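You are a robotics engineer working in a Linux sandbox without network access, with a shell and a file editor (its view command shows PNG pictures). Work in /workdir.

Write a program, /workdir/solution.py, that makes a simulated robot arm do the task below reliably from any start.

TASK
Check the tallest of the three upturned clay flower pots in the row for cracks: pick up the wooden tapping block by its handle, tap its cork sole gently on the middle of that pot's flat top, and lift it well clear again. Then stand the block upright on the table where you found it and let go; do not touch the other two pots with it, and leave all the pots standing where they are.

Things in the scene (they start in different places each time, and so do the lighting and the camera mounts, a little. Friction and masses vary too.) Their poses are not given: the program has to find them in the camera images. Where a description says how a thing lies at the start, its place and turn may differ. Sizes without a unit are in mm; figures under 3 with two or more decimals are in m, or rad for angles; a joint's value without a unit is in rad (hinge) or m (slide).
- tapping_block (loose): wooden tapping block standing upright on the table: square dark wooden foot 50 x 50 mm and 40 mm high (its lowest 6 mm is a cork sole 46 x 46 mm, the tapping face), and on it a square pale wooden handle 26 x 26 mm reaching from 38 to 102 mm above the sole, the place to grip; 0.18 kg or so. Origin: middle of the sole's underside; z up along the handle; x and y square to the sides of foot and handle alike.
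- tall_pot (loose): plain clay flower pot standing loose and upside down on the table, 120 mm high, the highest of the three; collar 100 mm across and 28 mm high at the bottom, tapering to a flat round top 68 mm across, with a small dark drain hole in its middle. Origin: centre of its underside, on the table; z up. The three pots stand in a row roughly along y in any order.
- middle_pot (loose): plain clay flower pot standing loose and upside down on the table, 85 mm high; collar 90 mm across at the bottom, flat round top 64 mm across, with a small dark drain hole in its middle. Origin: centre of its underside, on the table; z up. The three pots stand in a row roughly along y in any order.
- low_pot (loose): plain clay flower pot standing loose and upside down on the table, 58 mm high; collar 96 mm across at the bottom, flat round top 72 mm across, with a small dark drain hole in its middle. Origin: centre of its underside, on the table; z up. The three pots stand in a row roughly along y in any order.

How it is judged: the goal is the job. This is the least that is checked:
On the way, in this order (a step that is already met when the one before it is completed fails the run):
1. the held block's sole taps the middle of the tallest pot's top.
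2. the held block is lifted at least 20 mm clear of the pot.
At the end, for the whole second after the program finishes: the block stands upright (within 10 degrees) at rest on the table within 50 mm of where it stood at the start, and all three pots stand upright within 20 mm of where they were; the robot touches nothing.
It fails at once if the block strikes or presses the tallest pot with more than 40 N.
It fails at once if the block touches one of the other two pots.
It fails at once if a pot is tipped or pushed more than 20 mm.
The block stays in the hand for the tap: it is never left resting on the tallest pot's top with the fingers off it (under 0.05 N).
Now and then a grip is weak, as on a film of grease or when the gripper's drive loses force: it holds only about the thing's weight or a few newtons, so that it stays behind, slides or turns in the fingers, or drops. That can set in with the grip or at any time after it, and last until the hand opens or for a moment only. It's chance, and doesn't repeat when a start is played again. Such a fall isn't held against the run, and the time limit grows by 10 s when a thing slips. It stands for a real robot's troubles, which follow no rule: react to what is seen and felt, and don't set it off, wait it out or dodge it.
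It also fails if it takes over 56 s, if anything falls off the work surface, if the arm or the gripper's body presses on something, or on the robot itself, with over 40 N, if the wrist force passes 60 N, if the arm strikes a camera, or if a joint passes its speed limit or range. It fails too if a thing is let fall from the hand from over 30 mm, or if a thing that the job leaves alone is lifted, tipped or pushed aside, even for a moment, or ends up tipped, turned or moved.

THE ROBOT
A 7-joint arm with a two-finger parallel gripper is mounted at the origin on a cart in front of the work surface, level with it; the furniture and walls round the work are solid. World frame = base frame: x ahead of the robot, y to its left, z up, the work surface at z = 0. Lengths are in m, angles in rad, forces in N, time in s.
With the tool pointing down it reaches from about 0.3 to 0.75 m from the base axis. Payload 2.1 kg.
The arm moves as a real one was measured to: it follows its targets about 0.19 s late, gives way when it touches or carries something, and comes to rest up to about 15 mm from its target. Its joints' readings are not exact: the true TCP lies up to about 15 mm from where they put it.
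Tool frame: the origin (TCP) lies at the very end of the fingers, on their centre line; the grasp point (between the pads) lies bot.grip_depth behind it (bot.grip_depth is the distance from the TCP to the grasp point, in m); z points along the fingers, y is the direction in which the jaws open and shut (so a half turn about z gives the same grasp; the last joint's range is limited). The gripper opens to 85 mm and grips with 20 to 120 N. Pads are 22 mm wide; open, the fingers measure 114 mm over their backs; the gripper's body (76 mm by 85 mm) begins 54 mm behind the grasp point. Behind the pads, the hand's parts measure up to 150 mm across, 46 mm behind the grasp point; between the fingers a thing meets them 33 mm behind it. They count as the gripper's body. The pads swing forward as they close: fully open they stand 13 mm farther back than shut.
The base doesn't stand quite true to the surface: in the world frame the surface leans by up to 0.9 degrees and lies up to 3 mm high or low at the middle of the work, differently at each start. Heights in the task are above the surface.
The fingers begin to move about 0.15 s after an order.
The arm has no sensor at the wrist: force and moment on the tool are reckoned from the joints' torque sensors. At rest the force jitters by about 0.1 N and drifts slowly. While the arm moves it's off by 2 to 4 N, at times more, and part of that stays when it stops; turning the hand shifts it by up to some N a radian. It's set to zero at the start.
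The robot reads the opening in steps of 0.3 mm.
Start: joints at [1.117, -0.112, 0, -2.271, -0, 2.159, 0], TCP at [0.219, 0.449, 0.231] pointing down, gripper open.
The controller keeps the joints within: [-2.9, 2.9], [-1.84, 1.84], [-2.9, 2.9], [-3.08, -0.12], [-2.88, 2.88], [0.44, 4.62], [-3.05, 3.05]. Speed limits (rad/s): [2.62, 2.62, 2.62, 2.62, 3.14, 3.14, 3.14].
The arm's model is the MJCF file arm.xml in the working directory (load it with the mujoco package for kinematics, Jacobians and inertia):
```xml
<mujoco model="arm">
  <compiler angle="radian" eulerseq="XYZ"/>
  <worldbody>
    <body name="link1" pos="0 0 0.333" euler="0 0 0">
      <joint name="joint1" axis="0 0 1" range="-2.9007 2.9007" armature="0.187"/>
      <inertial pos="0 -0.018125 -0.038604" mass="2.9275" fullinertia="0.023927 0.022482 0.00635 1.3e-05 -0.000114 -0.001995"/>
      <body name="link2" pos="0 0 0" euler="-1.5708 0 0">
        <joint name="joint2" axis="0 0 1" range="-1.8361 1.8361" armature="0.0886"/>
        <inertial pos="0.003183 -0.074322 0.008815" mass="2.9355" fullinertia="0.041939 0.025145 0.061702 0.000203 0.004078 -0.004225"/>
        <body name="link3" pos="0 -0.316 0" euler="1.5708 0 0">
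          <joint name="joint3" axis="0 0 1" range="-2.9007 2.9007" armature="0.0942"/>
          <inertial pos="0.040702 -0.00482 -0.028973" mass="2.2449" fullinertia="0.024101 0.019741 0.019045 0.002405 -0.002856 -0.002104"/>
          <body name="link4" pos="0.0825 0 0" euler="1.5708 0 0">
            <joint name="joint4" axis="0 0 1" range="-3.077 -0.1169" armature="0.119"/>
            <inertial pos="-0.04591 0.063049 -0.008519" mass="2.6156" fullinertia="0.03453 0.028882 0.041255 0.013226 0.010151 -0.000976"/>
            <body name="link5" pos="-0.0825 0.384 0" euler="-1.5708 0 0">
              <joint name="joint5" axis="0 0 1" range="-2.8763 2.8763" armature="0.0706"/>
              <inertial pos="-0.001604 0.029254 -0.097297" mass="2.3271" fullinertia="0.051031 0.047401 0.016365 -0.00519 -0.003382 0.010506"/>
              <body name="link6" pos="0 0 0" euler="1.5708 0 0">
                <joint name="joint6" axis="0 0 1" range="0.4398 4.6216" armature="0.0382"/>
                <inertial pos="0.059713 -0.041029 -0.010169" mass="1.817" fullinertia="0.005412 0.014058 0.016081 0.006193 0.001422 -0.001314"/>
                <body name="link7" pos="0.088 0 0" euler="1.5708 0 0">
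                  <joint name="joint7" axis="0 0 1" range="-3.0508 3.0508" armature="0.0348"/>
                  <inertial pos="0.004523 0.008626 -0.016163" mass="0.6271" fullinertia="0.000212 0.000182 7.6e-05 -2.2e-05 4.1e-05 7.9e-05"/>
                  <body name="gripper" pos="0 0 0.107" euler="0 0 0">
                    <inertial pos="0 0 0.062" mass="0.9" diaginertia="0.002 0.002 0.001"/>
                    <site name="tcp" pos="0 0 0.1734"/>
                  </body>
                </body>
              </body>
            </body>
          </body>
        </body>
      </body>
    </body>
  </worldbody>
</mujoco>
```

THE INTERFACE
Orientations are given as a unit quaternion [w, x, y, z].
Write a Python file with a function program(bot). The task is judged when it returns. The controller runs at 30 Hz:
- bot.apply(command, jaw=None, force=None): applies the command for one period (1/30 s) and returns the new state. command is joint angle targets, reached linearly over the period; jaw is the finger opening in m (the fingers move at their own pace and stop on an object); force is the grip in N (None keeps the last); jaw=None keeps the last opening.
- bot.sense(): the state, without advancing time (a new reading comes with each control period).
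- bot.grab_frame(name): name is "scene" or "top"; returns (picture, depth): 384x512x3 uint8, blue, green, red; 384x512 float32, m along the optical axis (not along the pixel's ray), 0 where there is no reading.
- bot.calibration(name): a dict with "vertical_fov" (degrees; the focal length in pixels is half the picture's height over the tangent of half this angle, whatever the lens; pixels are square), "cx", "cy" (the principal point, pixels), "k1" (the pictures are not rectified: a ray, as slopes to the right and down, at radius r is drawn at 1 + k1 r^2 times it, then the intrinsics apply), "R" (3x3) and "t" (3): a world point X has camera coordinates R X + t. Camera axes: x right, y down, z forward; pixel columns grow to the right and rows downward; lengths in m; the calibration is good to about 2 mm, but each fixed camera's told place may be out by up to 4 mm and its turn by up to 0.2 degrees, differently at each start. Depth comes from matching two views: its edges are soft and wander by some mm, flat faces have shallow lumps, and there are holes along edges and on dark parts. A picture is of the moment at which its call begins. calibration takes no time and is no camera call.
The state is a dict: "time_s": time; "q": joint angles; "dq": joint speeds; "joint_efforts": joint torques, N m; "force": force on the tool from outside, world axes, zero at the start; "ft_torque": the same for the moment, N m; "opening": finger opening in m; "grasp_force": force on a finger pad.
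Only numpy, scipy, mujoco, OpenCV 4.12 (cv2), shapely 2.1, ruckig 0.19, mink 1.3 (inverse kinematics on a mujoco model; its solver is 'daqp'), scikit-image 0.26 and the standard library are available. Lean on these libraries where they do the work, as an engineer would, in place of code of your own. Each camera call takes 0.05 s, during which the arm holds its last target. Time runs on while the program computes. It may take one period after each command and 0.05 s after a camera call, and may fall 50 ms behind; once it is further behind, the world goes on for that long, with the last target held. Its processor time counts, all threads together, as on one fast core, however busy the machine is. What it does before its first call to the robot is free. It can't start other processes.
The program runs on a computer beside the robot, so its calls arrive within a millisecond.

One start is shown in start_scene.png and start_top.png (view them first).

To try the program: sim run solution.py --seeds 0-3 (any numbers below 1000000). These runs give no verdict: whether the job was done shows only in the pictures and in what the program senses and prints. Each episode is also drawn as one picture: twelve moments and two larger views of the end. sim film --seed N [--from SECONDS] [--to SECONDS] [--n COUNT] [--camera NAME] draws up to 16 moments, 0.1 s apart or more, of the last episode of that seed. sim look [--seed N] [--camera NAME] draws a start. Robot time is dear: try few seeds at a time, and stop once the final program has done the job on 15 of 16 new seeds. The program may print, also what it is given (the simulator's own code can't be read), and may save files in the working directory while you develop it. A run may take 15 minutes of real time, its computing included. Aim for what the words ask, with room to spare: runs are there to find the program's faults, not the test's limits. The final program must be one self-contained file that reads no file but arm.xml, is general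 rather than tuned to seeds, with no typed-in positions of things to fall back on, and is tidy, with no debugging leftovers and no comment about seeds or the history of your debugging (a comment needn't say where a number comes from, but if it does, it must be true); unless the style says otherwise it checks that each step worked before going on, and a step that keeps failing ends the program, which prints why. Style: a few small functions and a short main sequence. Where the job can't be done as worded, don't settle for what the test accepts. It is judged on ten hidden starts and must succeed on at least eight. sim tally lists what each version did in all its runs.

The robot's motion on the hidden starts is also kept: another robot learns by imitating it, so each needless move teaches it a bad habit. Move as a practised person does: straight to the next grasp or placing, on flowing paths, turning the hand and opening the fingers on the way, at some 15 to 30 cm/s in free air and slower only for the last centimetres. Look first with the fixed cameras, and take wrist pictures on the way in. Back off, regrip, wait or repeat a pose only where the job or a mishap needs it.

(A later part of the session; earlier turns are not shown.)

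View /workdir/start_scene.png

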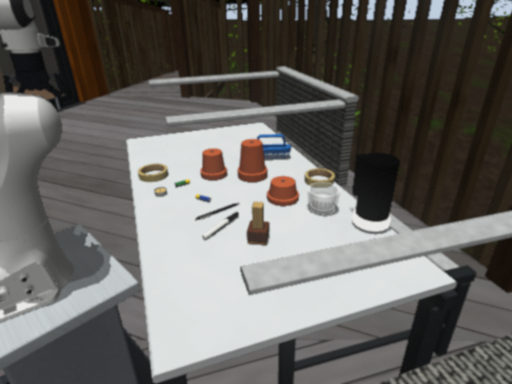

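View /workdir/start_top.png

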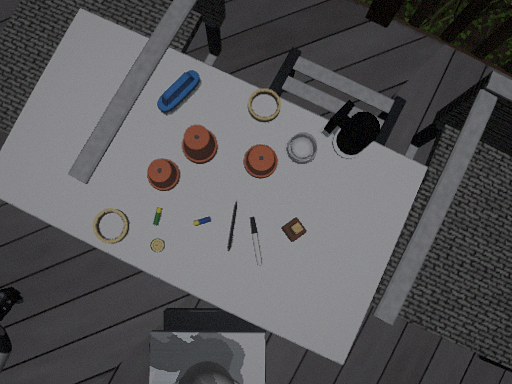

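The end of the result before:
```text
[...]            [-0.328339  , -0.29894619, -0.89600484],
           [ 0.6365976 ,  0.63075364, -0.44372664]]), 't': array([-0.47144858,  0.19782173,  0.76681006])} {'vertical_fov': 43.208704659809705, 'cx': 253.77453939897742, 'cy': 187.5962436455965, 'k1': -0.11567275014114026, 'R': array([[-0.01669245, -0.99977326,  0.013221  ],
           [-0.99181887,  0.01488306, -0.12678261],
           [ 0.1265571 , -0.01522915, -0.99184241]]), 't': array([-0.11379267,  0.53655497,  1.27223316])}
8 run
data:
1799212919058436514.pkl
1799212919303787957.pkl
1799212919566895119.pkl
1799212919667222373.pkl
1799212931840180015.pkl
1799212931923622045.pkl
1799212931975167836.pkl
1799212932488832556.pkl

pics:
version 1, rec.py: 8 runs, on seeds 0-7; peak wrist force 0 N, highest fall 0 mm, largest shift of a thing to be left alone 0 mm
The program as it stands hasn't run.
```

```bash
cd /workdir; cat > v.py <<'E'
import pickle,glob,cv2,numpy as np
D=[pickle.load(open(f,'rb')) for f in sorted(glob.glob('data/*.pkl'))]
for n in ('top','scene'):
    ims=[d[n][0][0] for d in D]
    cv2.imwrite(f'pics/all_{n}.png',np.vstack([np.hstack(ims[i:i+3]+[ims[0]*0]*(3-len(ims[i:i+3]))) for i in (0,3,6)]))
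d=D[0]
o=[]
for n,lo,hi in(('top',1.05,1.45),('scene',.6,1.5)):
    z=d[n][0][1]
    c=cv2.applyColorMap(np.uint8(np.clip((z-lo)/(hi-lo),0,1)*255),cv2.COLORMAP_TURBO);c[z==0]=0
    o.append(cv2.resize(c,None,fx=2,fy=2,interpolation=0))
cv2.imwrite('pics/dep.png',np.hstack(o))
E
python3 v.py
```

View /workdir/pics/all_top.png

View /workdir/pics/all_scene.png

View /workdir/pics/dep.png

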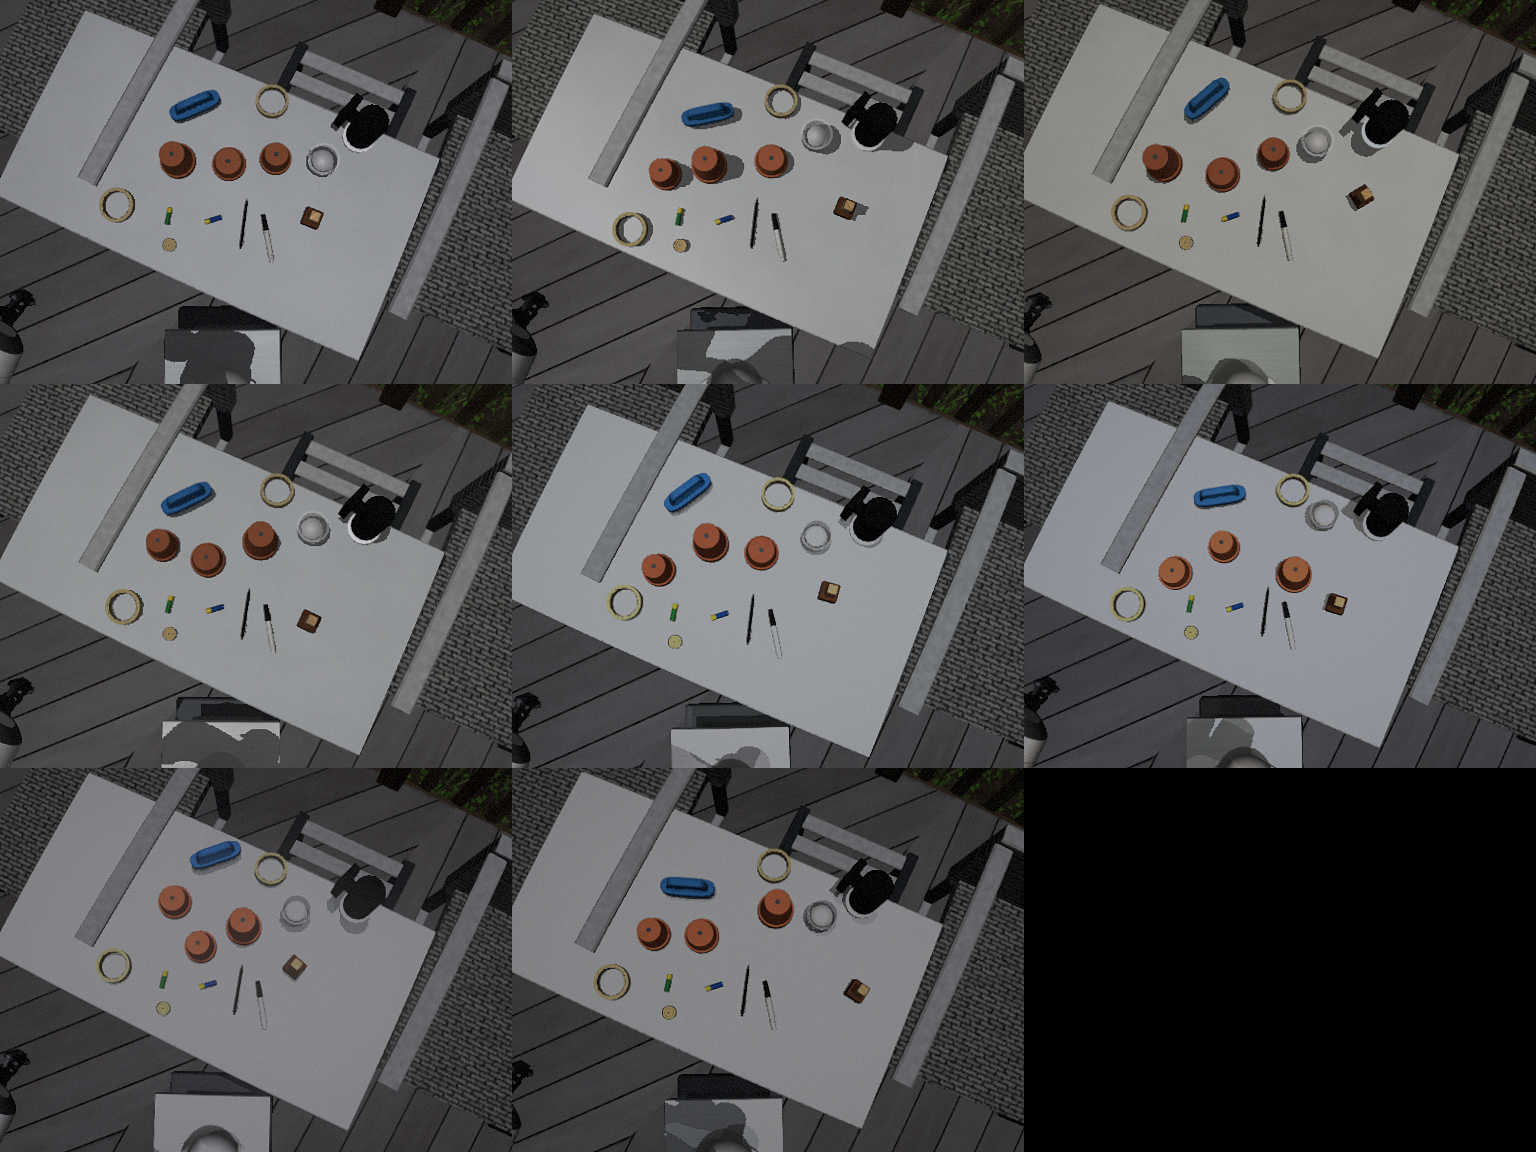

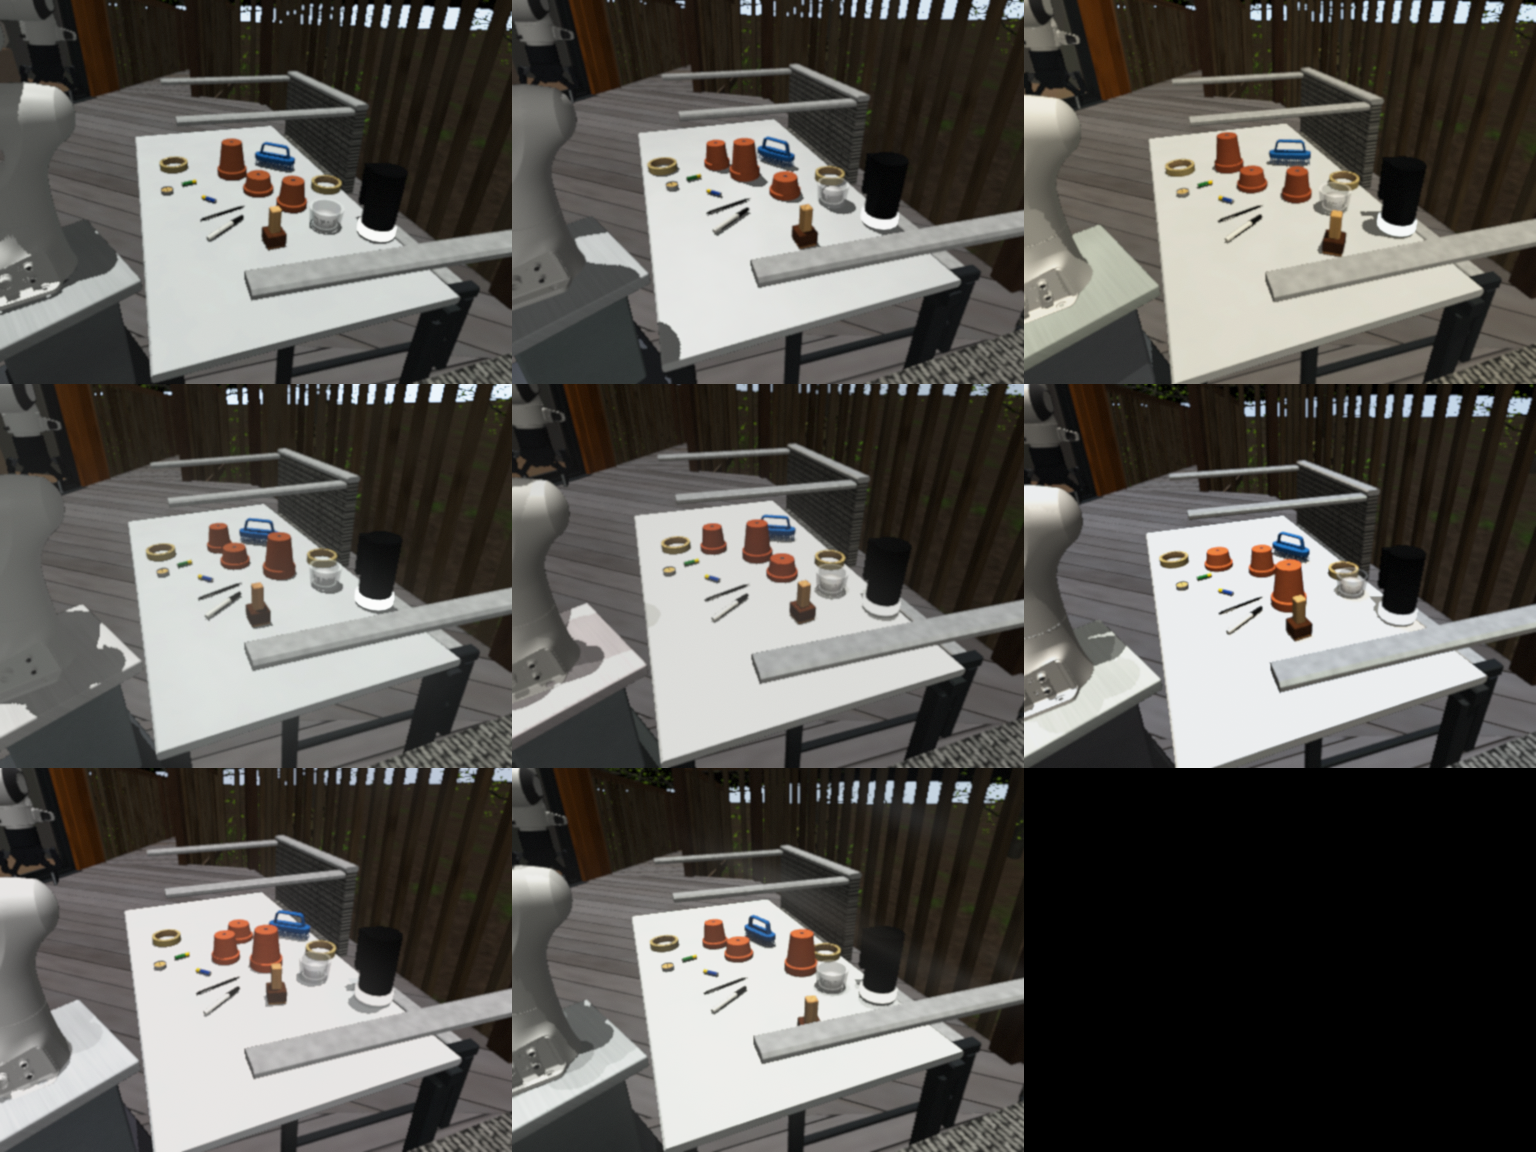

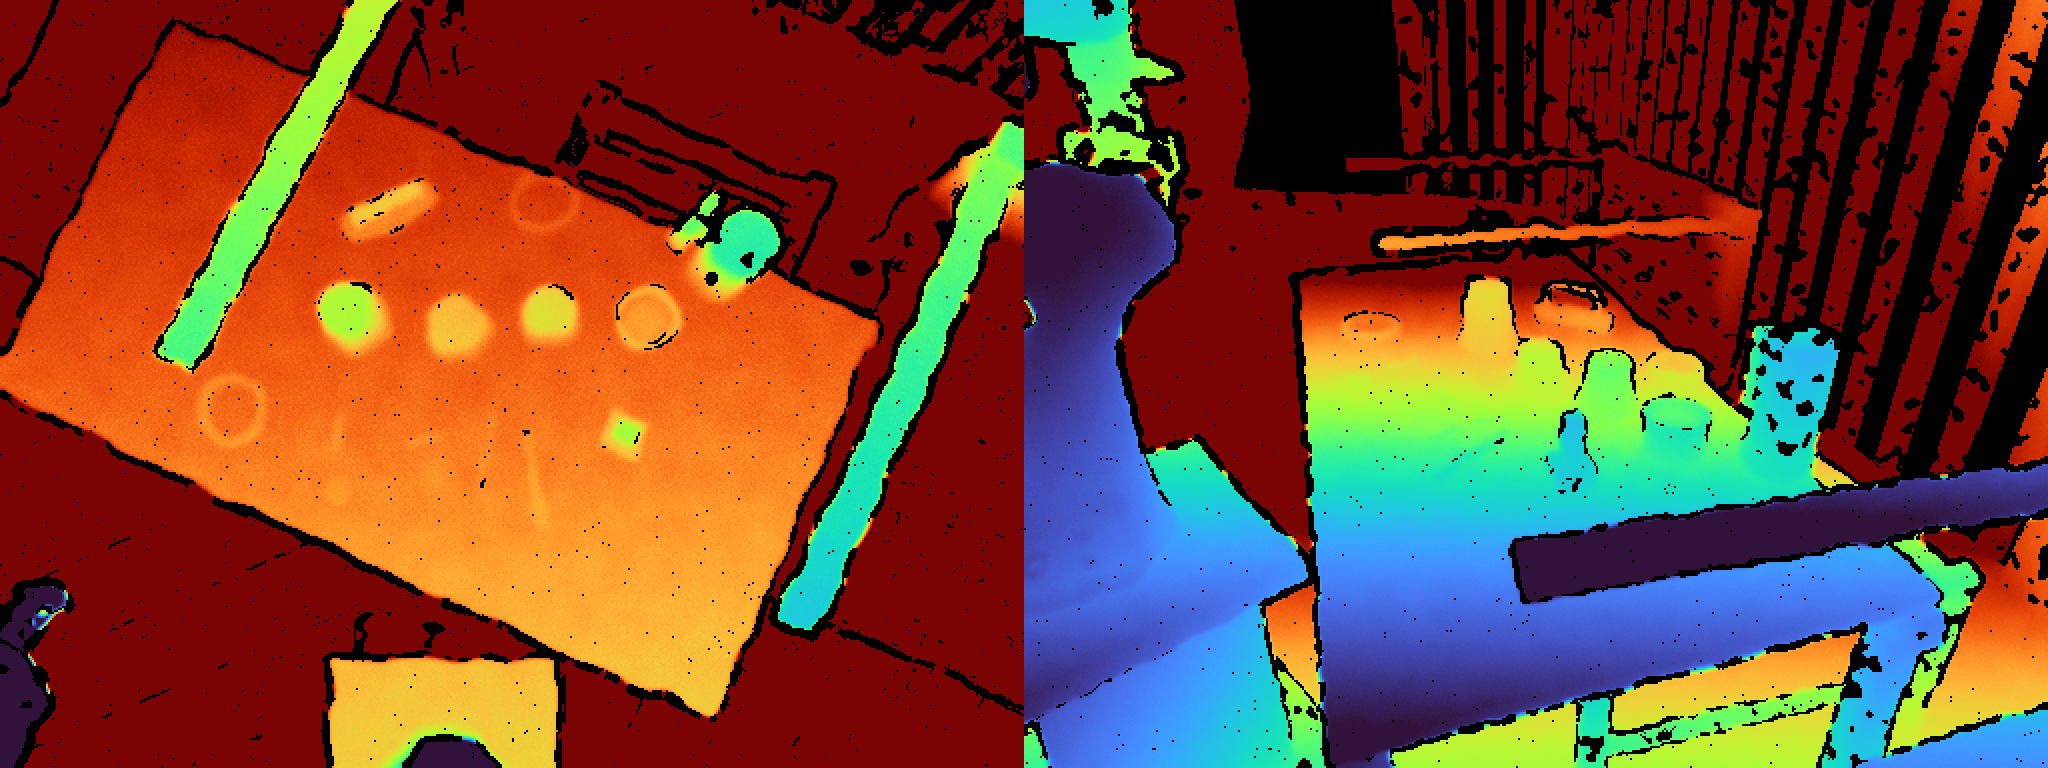

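```bash
cd /workdir; cat > v2.py <<'E'
import pickle,glob,cv2,numpy as np
import matplotlib; matplotlib.use('Agg'); import matplotlib.pyplot as plt
E
python3 v2.py; cat > c.py <<'E'
import pickle,glob,cv2,numpy as np
D=[pickle.load(open(f,'rb')) for f in sorted(glob.glob('data/*.pkl'))]
def cloud(c,z):
    f=192/np.tan(np.radians(c['vertical_fov'])/2)
    v,u=np.mgrid[:384,:512]
    d=np.stack([(u-c['cx'])/f,(v-c['cy'])/f],-1); r=d.copy()
    for _ in range(8): r=d/(1+c['k1']*(r**2).sum(-1,keepdims=True))
    P=np.dstack([r*z[...,None],z]); return (P-c['t'])@c['R']
E
cat > v2.py <<'E'
from c import *
out=[]
for n in('top','scene'):
    d=D[0];z=d[n][0][1];P=cloud(d[n+'_cal'],z)[z>0];P=P[(P[:,2]>-.03)&(P[:,2]<.6)]
    H=np.full((500,700),-.05);i=np.int32((1.0-P[:,0])/.002);j=np.int32((.7-P[:,1])/.002);m=(i>=0)&(i<500)&(j>=0)&(j<700)
    np.maximum.at(H,(i[m],j[m]),P[m,2]);H=cv2.dilate(H,np.ones((2,2)))
    c=cv2.applyColorMap(np.uint8(np.clip((H+.05)/.35,0,1)*255),cv2.COLORMAP_TURBO)
    for k in range(0,700,50): cv2.line(c,(k,0),(k,500),(90,90,90));cv2.putText(c,'%.1f'%(.7-k*.002),(k,12),0,.4,(255,255,255))
    for k in range(0,500,50): cv2.line(c,(0,k),(700,k),(90,90,90));cv2.putText(c,'%.1f'%(1-k*.002),(0,k),0,.4,(255,255,255))
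    out.append(c)
    print(n,-d[n+'_cal']['R'].T@d[n+'_cal']['t'])
cv2.imwrite('pics/h.png',np.hstack(out))
P=cloud(d['top_cal'],d['top'][0][1])
for u,v in((92,172),(130,100),(405,300),(450,180),(367,122),(175,155),(315,216),(228,162),(275,157),(200,270),(350,300),(100,60)):print(u,v,P[v,u].round(4))
T=[]
for d in D:
    P=cloud(d['top_cal'],d['top'][0][1]);im=d['top'][0][0]
    m=(abs(P[...,2]-.1)<.01)&(P[...,1]<-.1)&(P[...,0]<.56)&(P[...,1]>-.4)&(P[...,0]>.3)
    v,u=np.nonzero(m);u=int(np.median(u));v=int(np.median(v));print(P[v,u].round(3))
    T.append(cv2.resize(im[v-24:v+24,u-24:u+24],None,fx=8,fy=8,interpolation=0))
cv2.imwrite('pics/b.png',np.vstack([np.hstack(T[:4]),np.hstack(T[4:])]))
E
python3 v2.py
```

View /workdir/pics/h.png

View /workdir/pics/b.png

```text
top [ 0.3566257  -0.10911116  1.35179947]
scene [-0.08019629 -0.75383842  0.52267664]
92 172 [0.567  0.3118 0.1551]
130 100 [0.7519 0.2161 0.1643]
405 300 [ 0.2382 -0.4667  0.1545]
450 180 [ 0.5333 -0.5959  0.1591]
367 122 [ 0.6783 -0.3839  0.1848]
175 155 [0.6153 0.1053 0.1167]
315 216 [ 0.4525 -0.2565  0.1007]
228 162 [ 0.6062 -0.0294  0.0559]
275 157 [ 0.6131 -0.1565  0.0815]
200 270 [ 0.3146  0.0535 -0.0007]
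350 300 [ 0.226  -0.3606 -0.0082]
100 60 [0.9338 0.3568 0.0016]
[ 0.455 -0.251  0.101]
[ 0.476 -0.315  0.098]
[ 0.496 -0.331  0.109]
[ 0.424 -0.233  0.109]
[ 0.504 -0.274  0.106]
[ 0.513 -0.176  0.066]
[ 0.51  -0.22   0.112]
[ 0.439 -0.363  0.104]
Traceback (most recent call last):
  File "/workdir/v2.py", line 2, in <module>
    import matplotlib; matplotlib.use('Agg'); import matplotlib.pyplot as plt
    ^^^^^^^^^^^^^^^^^
ModuleNotFoundError: No module named 'matplotlib'
```

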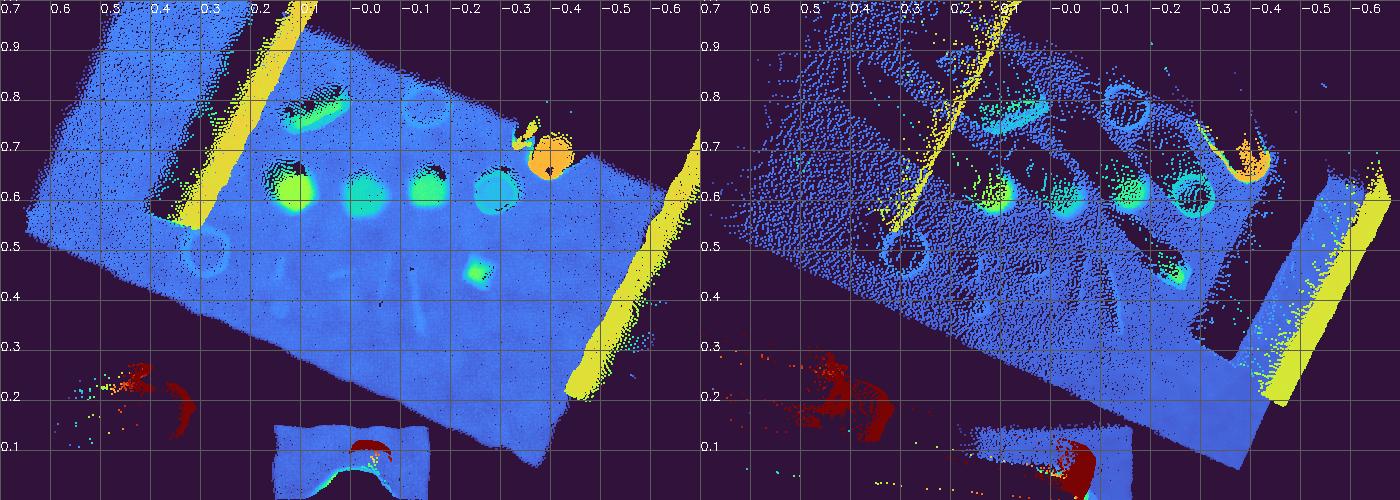

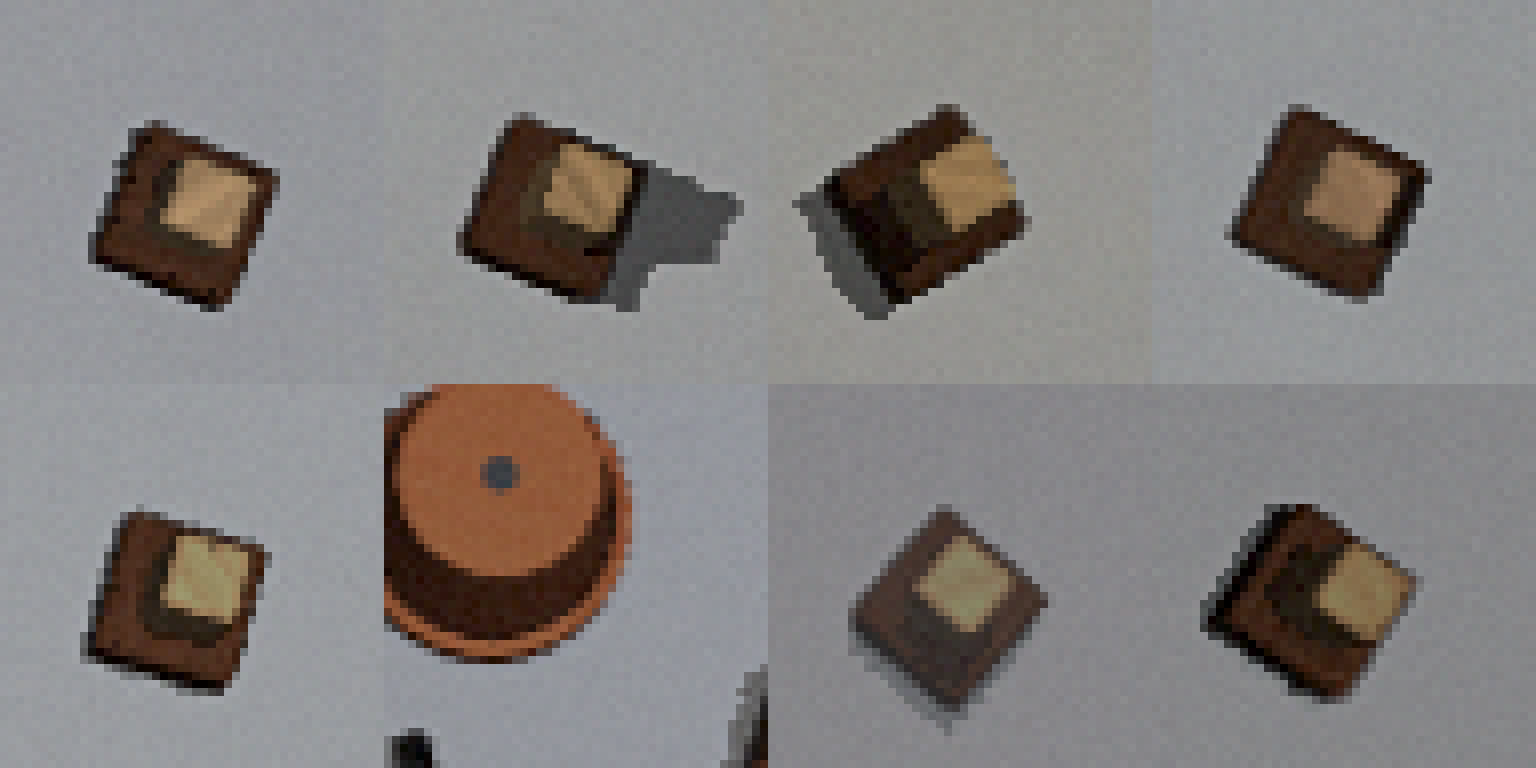

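```bash
cd /workdir; cat > v3.py <<'E'
from c import *
def plane(P,z):
    m=(z>0)&(abs(P[...,2])<.02)&(P[...,0]>.25)&(P[...,0]<.8)&(abs(P[...,1])<.45);p=P[m]
    A=np.c_[p[:,:2],np.ones(len(p))];k=np.ones(len(p),bool)
    for t in(.008,.005,.004,.004):
        c=np.linalg.lstsq(A[k],p[k,2],rcond=None)[0];k=abs(A@c-p[:,2])<t
    return c,(A@c-p[:,2])[k].std()
T=[]
for d in D:
    print()
    for n in('top','scene'):
        im,z=d[n][0];P=cloud(d[n+'_cal'],z);c,s=plane(P,z);h=P[...,2]-P[...,:2]@c[:2]-c[2]
        hsv=cv2.cvtColor(im,cv2.COLOR_BGR2HSV)
        print(n,c.round(4),'z at mid',round(c@[.5,-.1,1],4),s.round(4),'frame diff',np.std((z-d[n][1][1])[(abs(h)<.01)&(z>0)&(d[n][1][1]>0)]).round(4))
        m=(z>0)&(h>.045)&(h<.135)&(P[...,0]>.3)&(P[...,0]<.8)&(abs(P[...,1])<.45)
        if n=='top':
          N,L,st,ce=cv2.connectedComponentsWithStats(np.uint8(m))
          for i in range(1,N):
            if st[i,4]<30: continue
            k=L==i;top=np.percentile(h[k],85);k&=h>top-.008
            print('  ',P[k].mean(0).round(3),top.round(4),k.sum(),np.median(hsv[k],0))
    im=d['scene'][0][0];T.append(cv2.resize(im[125:260,190:350],None,fx=3,fy=3,interpolation=0))
cv2.imwrite('pics/b.png',np.vstack([np.hstack(T[:4]),np.hstack(T[4:])]))
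E
python3 v3.py
```

View /workdir/pics/b.png

```text

top [ 0.0141  0.0012 -0.008 ] z at mid -0.0011 0.0021 frame diff 0.0045
   [0.771 0.063 0.088] 0.0864 179 [106. 182. 116.]
   [ 0.71  -0.345  0.128] 0.1256 25 [ 90. 213.   9.]
   [ 0.66  -0.376  0.127] 0.1241 55 [ 60. 128.   6.]
   [0.616 0.111 0.12 ] 0.1206 411 [  9. 155. 113.]
   [ 0.618 -0.154  0.083] 0.0849 331 [  9. 155. 114.]
   [ 0.636 -0.306  0.049] 0.0516 92 [110.  11. 140.]
   [ 0.605 -0.026  0.059] 0.0614 460 [  9. 154. 115.]
   [ 0.454 -0.251  0.097] 0.1 66 [ 16. 104. 156.]
scene [ 0.0189  0.0019 -0.0126] z at mid -0.0034 0.0017 frame diff 0.0043

top [0.0045 0.0114 0.0018] z at mid 0.003 0.0021 frame diff 0.0045
   [0.757 0.053 0.089] 0.083 146 [105. 181. 116.]
   [ 0.694 -0.357  0.128] 0.1264 100 [ 55. 159.   5.]
   [ 0.707 -0.26   0.051] 0.0525 97 [105.   4. 122.]
   [0.662 0.248 0.139] 0.1313 17 [50.  8. 64.]
   [ 0.655 -0.226  0.053] 0.0534 68 [106.5   4.  113.5]
   [0.608 0.057 0.124] 0.1207 415 [  9. 159. 134.]
   [ 0.616 -0.115  0.059] 0.0587 427 [  9. 159. 132.]
   [0.587 0.178 0.09 ] 0.0858 343 [  9. 159. 137.]
   [0.562 0.316 0.134] 0.1268 14 [85.   4.5 71. ]
   [ 0.477 -0.315  0.096] 0.096 52 [ 16.  114.5 144. ]
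scene [ 0.0043  0.0137 -0.0021] z at mid -0.0013 0.0017 frame diff 0.0045

top [-0.0128  0.0024  0.0136] z at mid 0.007 0.0021 frame diff 0.0045
   [0.758 0.259 0.133] 0.1287 16 [ 30.   10.5 110. ]
   [0.769 0.088 0.088] 0.0856 148 [105. 180. 105.]
   [ 0.713 -0.352  0.132] 0.1299 32 [ 81.  139.5   7.5]
   [ 0.709 -0.319  0.128] 0.1224 22 [ 60. 255.   2.]
   [0.703 0.229 0.135] 0.129 8 [17.5 10.  76.5]
   [0.627 0.324 0.136] 0.13 38 [ 23.  10. 102.]
   [ 0.654 -0.377  0.125] 0.1123 42 [ 50.  140.5   8. ]
   [ 0.681 -0.222  0.054] 0.0527 86 [ 40.    6.  144.5]
   [0.633 0.265 0.134] 0.1293 18 [27.5 17.  45. ]
   [ 0.62  -0.095  0.089] 0.0858 377 [  9. 164. 114.]
   [0.599 0.202 0.124] 0.1196 438 [  9. 164. 111.]
   [0.568 0.045 0.065] 0.0611 394 [  9. 164. 114.]
   [ 0.497 -0.334  0.102] 0.0962 49 [ 17. 121. 146.]
scene [-0.01    0.0024  0.0063] z at mid 0.0011 0.0017 frame diff 0.0044

top [0.0011 0.007  0.0071] z at mid 0.0069 0.0021 frame diff 0.0044
   [0.756 0.106 0.093] 0.084 147 [105. 182. 117.]
   [ 0.702 -0.354  0.13 ] 0.123 88 [ 76. 128.   9.]
   [0.69  0.235 0.136] 0.1276 17 [105.   9.  68.]
   [ 0.709 -0.246  0.055] 0.0513 71 [105.   7. 122.]
   [ 0.639 -0.104  0.126] 0.1212 427 [  9. 154. 113.]
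   [0.63  0.166 0.092] 0.0848 318 [  9. 155. 112.]
   [0.589 0.042 0.065] 0.0598 483 [  9. 155. 111.]
   [0.554 0.324 0.135] 0.1257 16 [ 90.    6.  116.5]
   [ 0.425 -0.236  0.106] 0.1 49 [ 15. 109. 140.]
scene [-0.003   0.0124  0.011 ] z at mid 0.0083 0.0016 frame diff 0.0045

top [-0.0107 -0.0023  0.0068] z at mid 0.0017 0.0021 frame diff 0.0044
   [0.784 0.114 0.084] 0.0867 99 [106. 182. 145.]
   [ 0.683 -0.359  0.128] 0.1268 112 [ 90. 128.   8.]
   [0.671 0.245 0.127] 0.1284 16 [105.   6.  89.]
   [ 0.684 -0.264  0.05 ] 0.0525 116 [107.  11. 143.]
   [0.649 0.04  0.118] 0.1202 391 [  8. 160. 140.]
   [ 0.62  -0.097  0.058] 0.0598 407 [  8. 159. 139.]
   [ 0.631 -0.233  0.05 ] 0.052 57 [107.   8. 122.]
   [0.577 0.185 0.083] 0.0844 356 [  8. 160. 139.]
   [ 0.505 -0.276  0.099] 0.0981 73 [ 21.  94. 153.]
scene [-0.0093 -0.0029  0.0086] z at mid 0.0043 0.0017 frame diff 0.0064

top [-0.0007  0.013   0.0031] z at mid 0.0014 0.0021 frame diff 0.0045
   [0.765 0.059 0.085] 0.0822 149 [105. 180. 137.]
   [ 0.694 -0.363  0.124] 0.125 87 [ 60. 128.   7.]
   [0.721 0.217 0.133] 0.1284 11 [ 20.   8. 100.]
   [ 0.736 -0.249  0.049] 0.0522 100 [113.   14.  145.5]
   [ 0.706 -0.328  0.127] 0.1261 12 [ 60.  196.    5.5]
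   [ 0.678 -0.221  0.049] 0.0512 50 [112.    9.5 113. ]
   [0.623 0.045 0.086] 0.0851 379 [ 11. 154. 145.]
   [0.571 0.296 0.136] 0.1308 13 [ 30.   7. 109.]
   [ 0.539 -0.147  0.119] 0.1204 422 [ 11. 154. 145.]
   [0.55  0.182 0.06 ] 0.0576 399 [ 11. 153. 144.]
   [ 0.457 -0.26   0.097] 0.0989 58 [ 21.  95. 147.]
scene [-0.0001  0.0129  0.0005] z at mid -0.0008 0.0017 frame diff 0.0051

top [-0.0094  0.0016  0.0132] z at mid 0.0083 0.0021 frame diff 0.0046
   [ 0.694 -0.358  0.132] 0.1248 110 [105.   28.5  28. ]
   [0.679 0.238 0.136] 0.1297 23 [114.  10.  61.]
   [0.687 0.116 0.065] 0.0609 343 [  8. 137. 132.]
   [ 0.692 -0.231  0.056] 0.0535 117 [120.   7. 124.]
   [ 0.612 -0.077  0.126] 0.1202 394 [  8. 134. 132.]
   [ 0.63  -0.206  0.055] 0.0512 39 [120.  10. 101.]
   [0.582 0.346 0.137] 0.1294 14 [110.   12.  103.5]
   [0.562 0.041 0.092] 0.0858 390 [  8. 134. 133.]
   [ 0.513 -0.221  0.105] 0.0978 61 [ 21.  79. 134.]
scene [-0.0098  0.0026  0.0094] z at mid 0.0042 0.0016 frame diff 0.0047

top [0.0117 0.0121 0.0006] z at mid 0.0052 0.0021 frame diff 0.0044
   [0.767 0.194 0.141] 0.1311 16 [102.   8.  90.]
   [ 0.686 -0.364  0.129] 0.1231 101 [ 50. 157.   6.]
   [0.718 0.277 0.14 ] 0.1284 13 [110.   9.  95.]
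   [0.725 0.085 0.094] 0.0841 188 [106. 186. 114.]
   [ 0.709 -0.325  0.13 ] 0.1213 15 [108. 213.   6.]
   [ 0.657 -0.15   0.123] 0.1186 427 [  9. 162. 130.]
   [0.666 0.245 0.139] 0.1291 14 [100.5  13.5  67.5]
   [ 0.664 -0.3    0.054] 0.0527 113 [113.   7. 134.]
   [0.599 0.184 0.094] 0.0858 393 [  9. 162. 128.]
   [0.593 0.049 0.065] 0.0595 463 [  9. 162. 130.]
   [ 0.611 -0.258  0.055] 0.0527 57 [113.   7.  93.]
   [ 0.439 -0.363  0.1  ] 0.0994 60 [ 18. 110. 132.]
scene [ 0.0076  0.0124 -0.0029] z at mid -0.0003 0.0018 frame diff 0.0044
```

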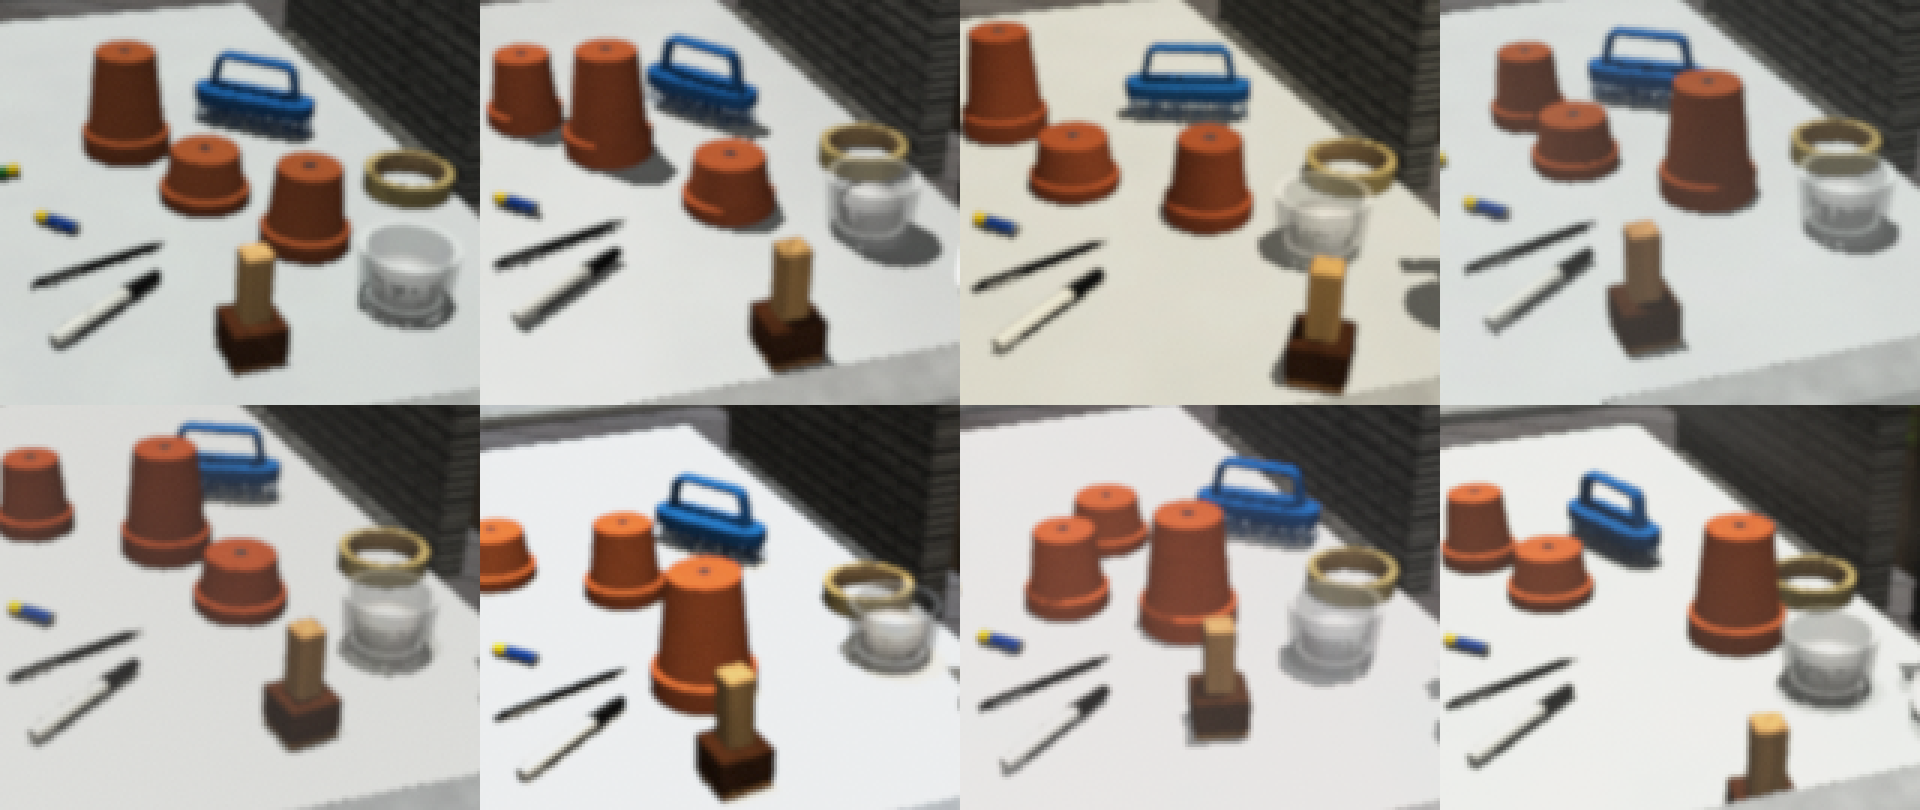

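```bash
cd /workdir; mkdir -p logs; cat > ex.py <<'E'
import numpy as np, cv2, mujoco, mink, pickle, time
from scipy.spatial.transform import Rotation as Rot, Slerp
from scipy.interpolate import BPoly
def cloud(c,z):
    f=192/np.tan(np.radians(c['vertical_fov'])/2)
    v,u=np.mgrid[:384,:512]
    d=np.stack([(u-c['cx'])/f,(v-c['cy'])/f],-1); r=d.copy()
    for _ in range(4): r=d/(1+c['k1']*(r**2).sum(-1,keepdims=True))
    P=np.dstack([r*z[...,None],z]); return (P-c['t'])@c['R']
M=mujoco.MjModel.from_xml_path('arm.xml');Dt=mujoco.MjData(M)
def fk(q):
    Dt.qpos[:]=q;mujoco.mj_kinematics(M,Dt);mujoco.mj_comPos(M,Dt);return Dt.site_xpos[0].copy(),Dt.site_xmat[0].reshape(3,3).copy()
def ik(q,p,R):
    for _ in range(3):
        a,B=fk(q);J=np.zeros((6,7));mujoco.mj_jacSite(M,Dt,J[:3],J[3:],0)
        e=np.r_[p-a,Rot.from_matrix(R@B.T).as_rotvec()];Ji=np.linalg.pinv(J)
        n=np.zeros(7);n[2]=-.05*q[2]
        q=q+Ji@e+n-Ji@J@n
    return q
def program(bot):
    L=dict(s=[],f=[],cal={n:bot.calibration(n) for n in('top','scene')})
    def snap(tag):
        for n in('top','scene'): 
            s=bot.sense();L['f'].append((tag,n,s,bot.grab_frame(n)))
    snap('start');im,z=L['f'][0][3];P=cloud(L['cal']['top'],z)
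    m=(z>0)&(abs(P[...,2])<.02)&(P[...,0]>.25)&(P[...,0]<.8)&(abs(P[...,1])<.45);p=P[m][::7]
    A=np.c_[p[:,:2],np.ones(len(p))];k=np.ones(len(p),bool)
    for t in(.008,.005,.004):
        c=np.linalg.lstsq(A[k],p[k,2],rcond=None)[0];k=abs(A@c-p[:,2])<t
    h=P[...,2]-P[...,:2]@c[:2]-c[2];H=cv2.cvtColor(im,cv2.COLOR_BGR2HSV)
    ok=(z>0)&(P[...,0]>.3)&(H[...,2]>80)&(H[...,1]>60)
    pot=np.median(P[ok&(H[...,0]<13)&(abs(h-.12)<.008)],0)
    hm=ok&(H[...,0]>=13)&(H[...,0]<26)&(abs(h-.095)<.015);b=np.median(P[hm],0);b[2]=c@[b[0],b[1],1]
    v,u=np.int32(np.median(np.nonzero(hm),1));g=cv2.GaussianBlur(np.float32(H[...,2]),(0,0),1)[v-18:v+18,u-18:u+18]
    gy,gx=np.gradient(g);w=-gy-1j*gx;yaw=np.angle((w**4/(abs(w)**2+1e-6)).sum())/4
    print(pot,b,np.degrees(yaw));L.update(pot=pot,b=b,yaw=yaw,c=c)
    S=dict(q=bot.sense()['q'].copy());S['p'],S['R']=fk(S['q'])
    def step(p,R,**k):
        S.update(q=ik(S['q'],p,R),p=p,R=R);s=bot.apply(S['q'],**k);L['s'].append((s,S['q'],p,fk(s['q'])[0]));return s
    def move(pts,T,R=None,**k):
        B=BPoly(np.array([S['p']]+pts)[:,None],[0,1]);sl=Slerp([0,1],Rot.from_matrix([S['R'],S['R'] if R is None else R]))
        for t in np.linspace(0,1,int(T*30)+1)[1:]:
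            u=min(1,t**3*(10-15*t+6*t*t));step(B(u),sl(u).as_matrix(),**k)
    def hold(T,**k):
        for _ in range(int(T*30)):step(S['p'],S['R'],**k)
    up=np.array([0,0,1.])
    y0=np.arctan2(S['R'][1,0],S['R'][0,0]);print(S['R'])
    R=Rot.from_euler('z',yaw).as_matrix()@np.diag([1,-1,-1.])
    move([b+[-.02,.15,.25],b+up*.22,b+up*.135],3.5,R);hold(.6);snap('hover')
    move([b+up*.062],1.);hold(.6);snap('down')
    hold(1.2,jaw=0,force=60);snap('grip')
    move([b+up*.15],1);hold(.5);snap('lift')
    move([b+up*.25,pot+up*.14,pot+up*.09],2.2);hold(.6);snap('over')
    f0=bot.sense()['force'][2]
    for i in range(120):
        s=step(S['p']-up*.02/30,R)
        if s['force'][2]-f0>6:break
    print('touch',i,S['p']-pot);hold(.4);snap('touch')
    move([pot+up*.16,b+up*.25,b+up*.08],2.5);hold(.4);f0=bot.sense()['force'][2]
    for i in range(120):
        s=step(S['p']-up*.02/30,R)
        if s['force'][2]-f0>6:break
    hold(.8,jaw=.085);move([b+up*.17],1);hold(.4);snap('end')
    pickle.dump(L,open('logs/ex%d.pkl'%(b[0]*1e4),'wb'))
E
sim run ex.py --seeds 0-2; ls pics logs
```

```text
seed 0: ran (21.67 s)
  peaks (forces smoothed over 0.04 s; joint_speed as a share of its limit): {'wrist_N': 5.97, 'joint_speed': 0.43}
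  printed:
    [ 0.63829219 -0.10334896  0.12704026] [ 0.42616459 -0.23429234  0.00574005] -26.691296
    [[ 4.38318542e-01  8.98818186e-01 -1.65074573e-03]
     [ 8.98812120e-01 -4.38321649e-01 -3.30224601e-03]
     [-3.69167636e-03 -3.62746096e-05 -9.99993185e-01]]
    touch 50 [0.    0.    0.056]
seed 1: ran (21.23 s)
  peaks (forces smoothed over 0.04 s; joint_speed as a share of its limit): {'wrist_N': 6.7, 'joint_speed': 0.44}
  printed:
    [0.59885437 0.20335393 0.12485605] [ 0.49887119 -0.33293107  0.00660757] 32.488163
    [[ 4.38320188e-01  8.98817334e-01 -1.67727718e-03]
     [ 8.98810803e-01 -4.38323397e-01 -3.42625443e-03]
     [-3.81476670e-03 -5.75836180e-06 -9.99992724e-01]]
    touch 42 [0.         0.         0.06133333]
seed 2: ran (21.53 s)
  peaks (forces smoothed over 0.04 s; joint_speed as a share of its limit): {'wrist_N': 6.07, 'joint_speed': 0.46}
  printed:
    [0.60792641 0.05421865 0.12322485] [ 4.76644270e-01 -3.17015788e-01  4.75380216e-04] -22.242746
    [[ 4.38284714e-01  8.98834682e-01 -1.65028465e-03]
     [ 8.98828230e-01 -4.38287821e-01 -3.40582438e-03]
     [-3.78457274e-03  9.39833650e-06 -9.99992838e-01]]
    touch 40 [0.         0.         0.06266667]
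seed 0 drawn, picture: /workdir/pics/film_11_0.png
seed 1 drawn, picture: /workdir/pics/film_11_1.png
seed 2 drawn, picture: /workdir/pics/film_11_2.png
3 run
logs:
ex4261.pkl
ex4766.pkl
ex4988.pkl

pics:
all_scene.png
all_top.png
b.png
dep.png
film_11_0.png
film_11_1.png
film_11_2.png
h.png
```

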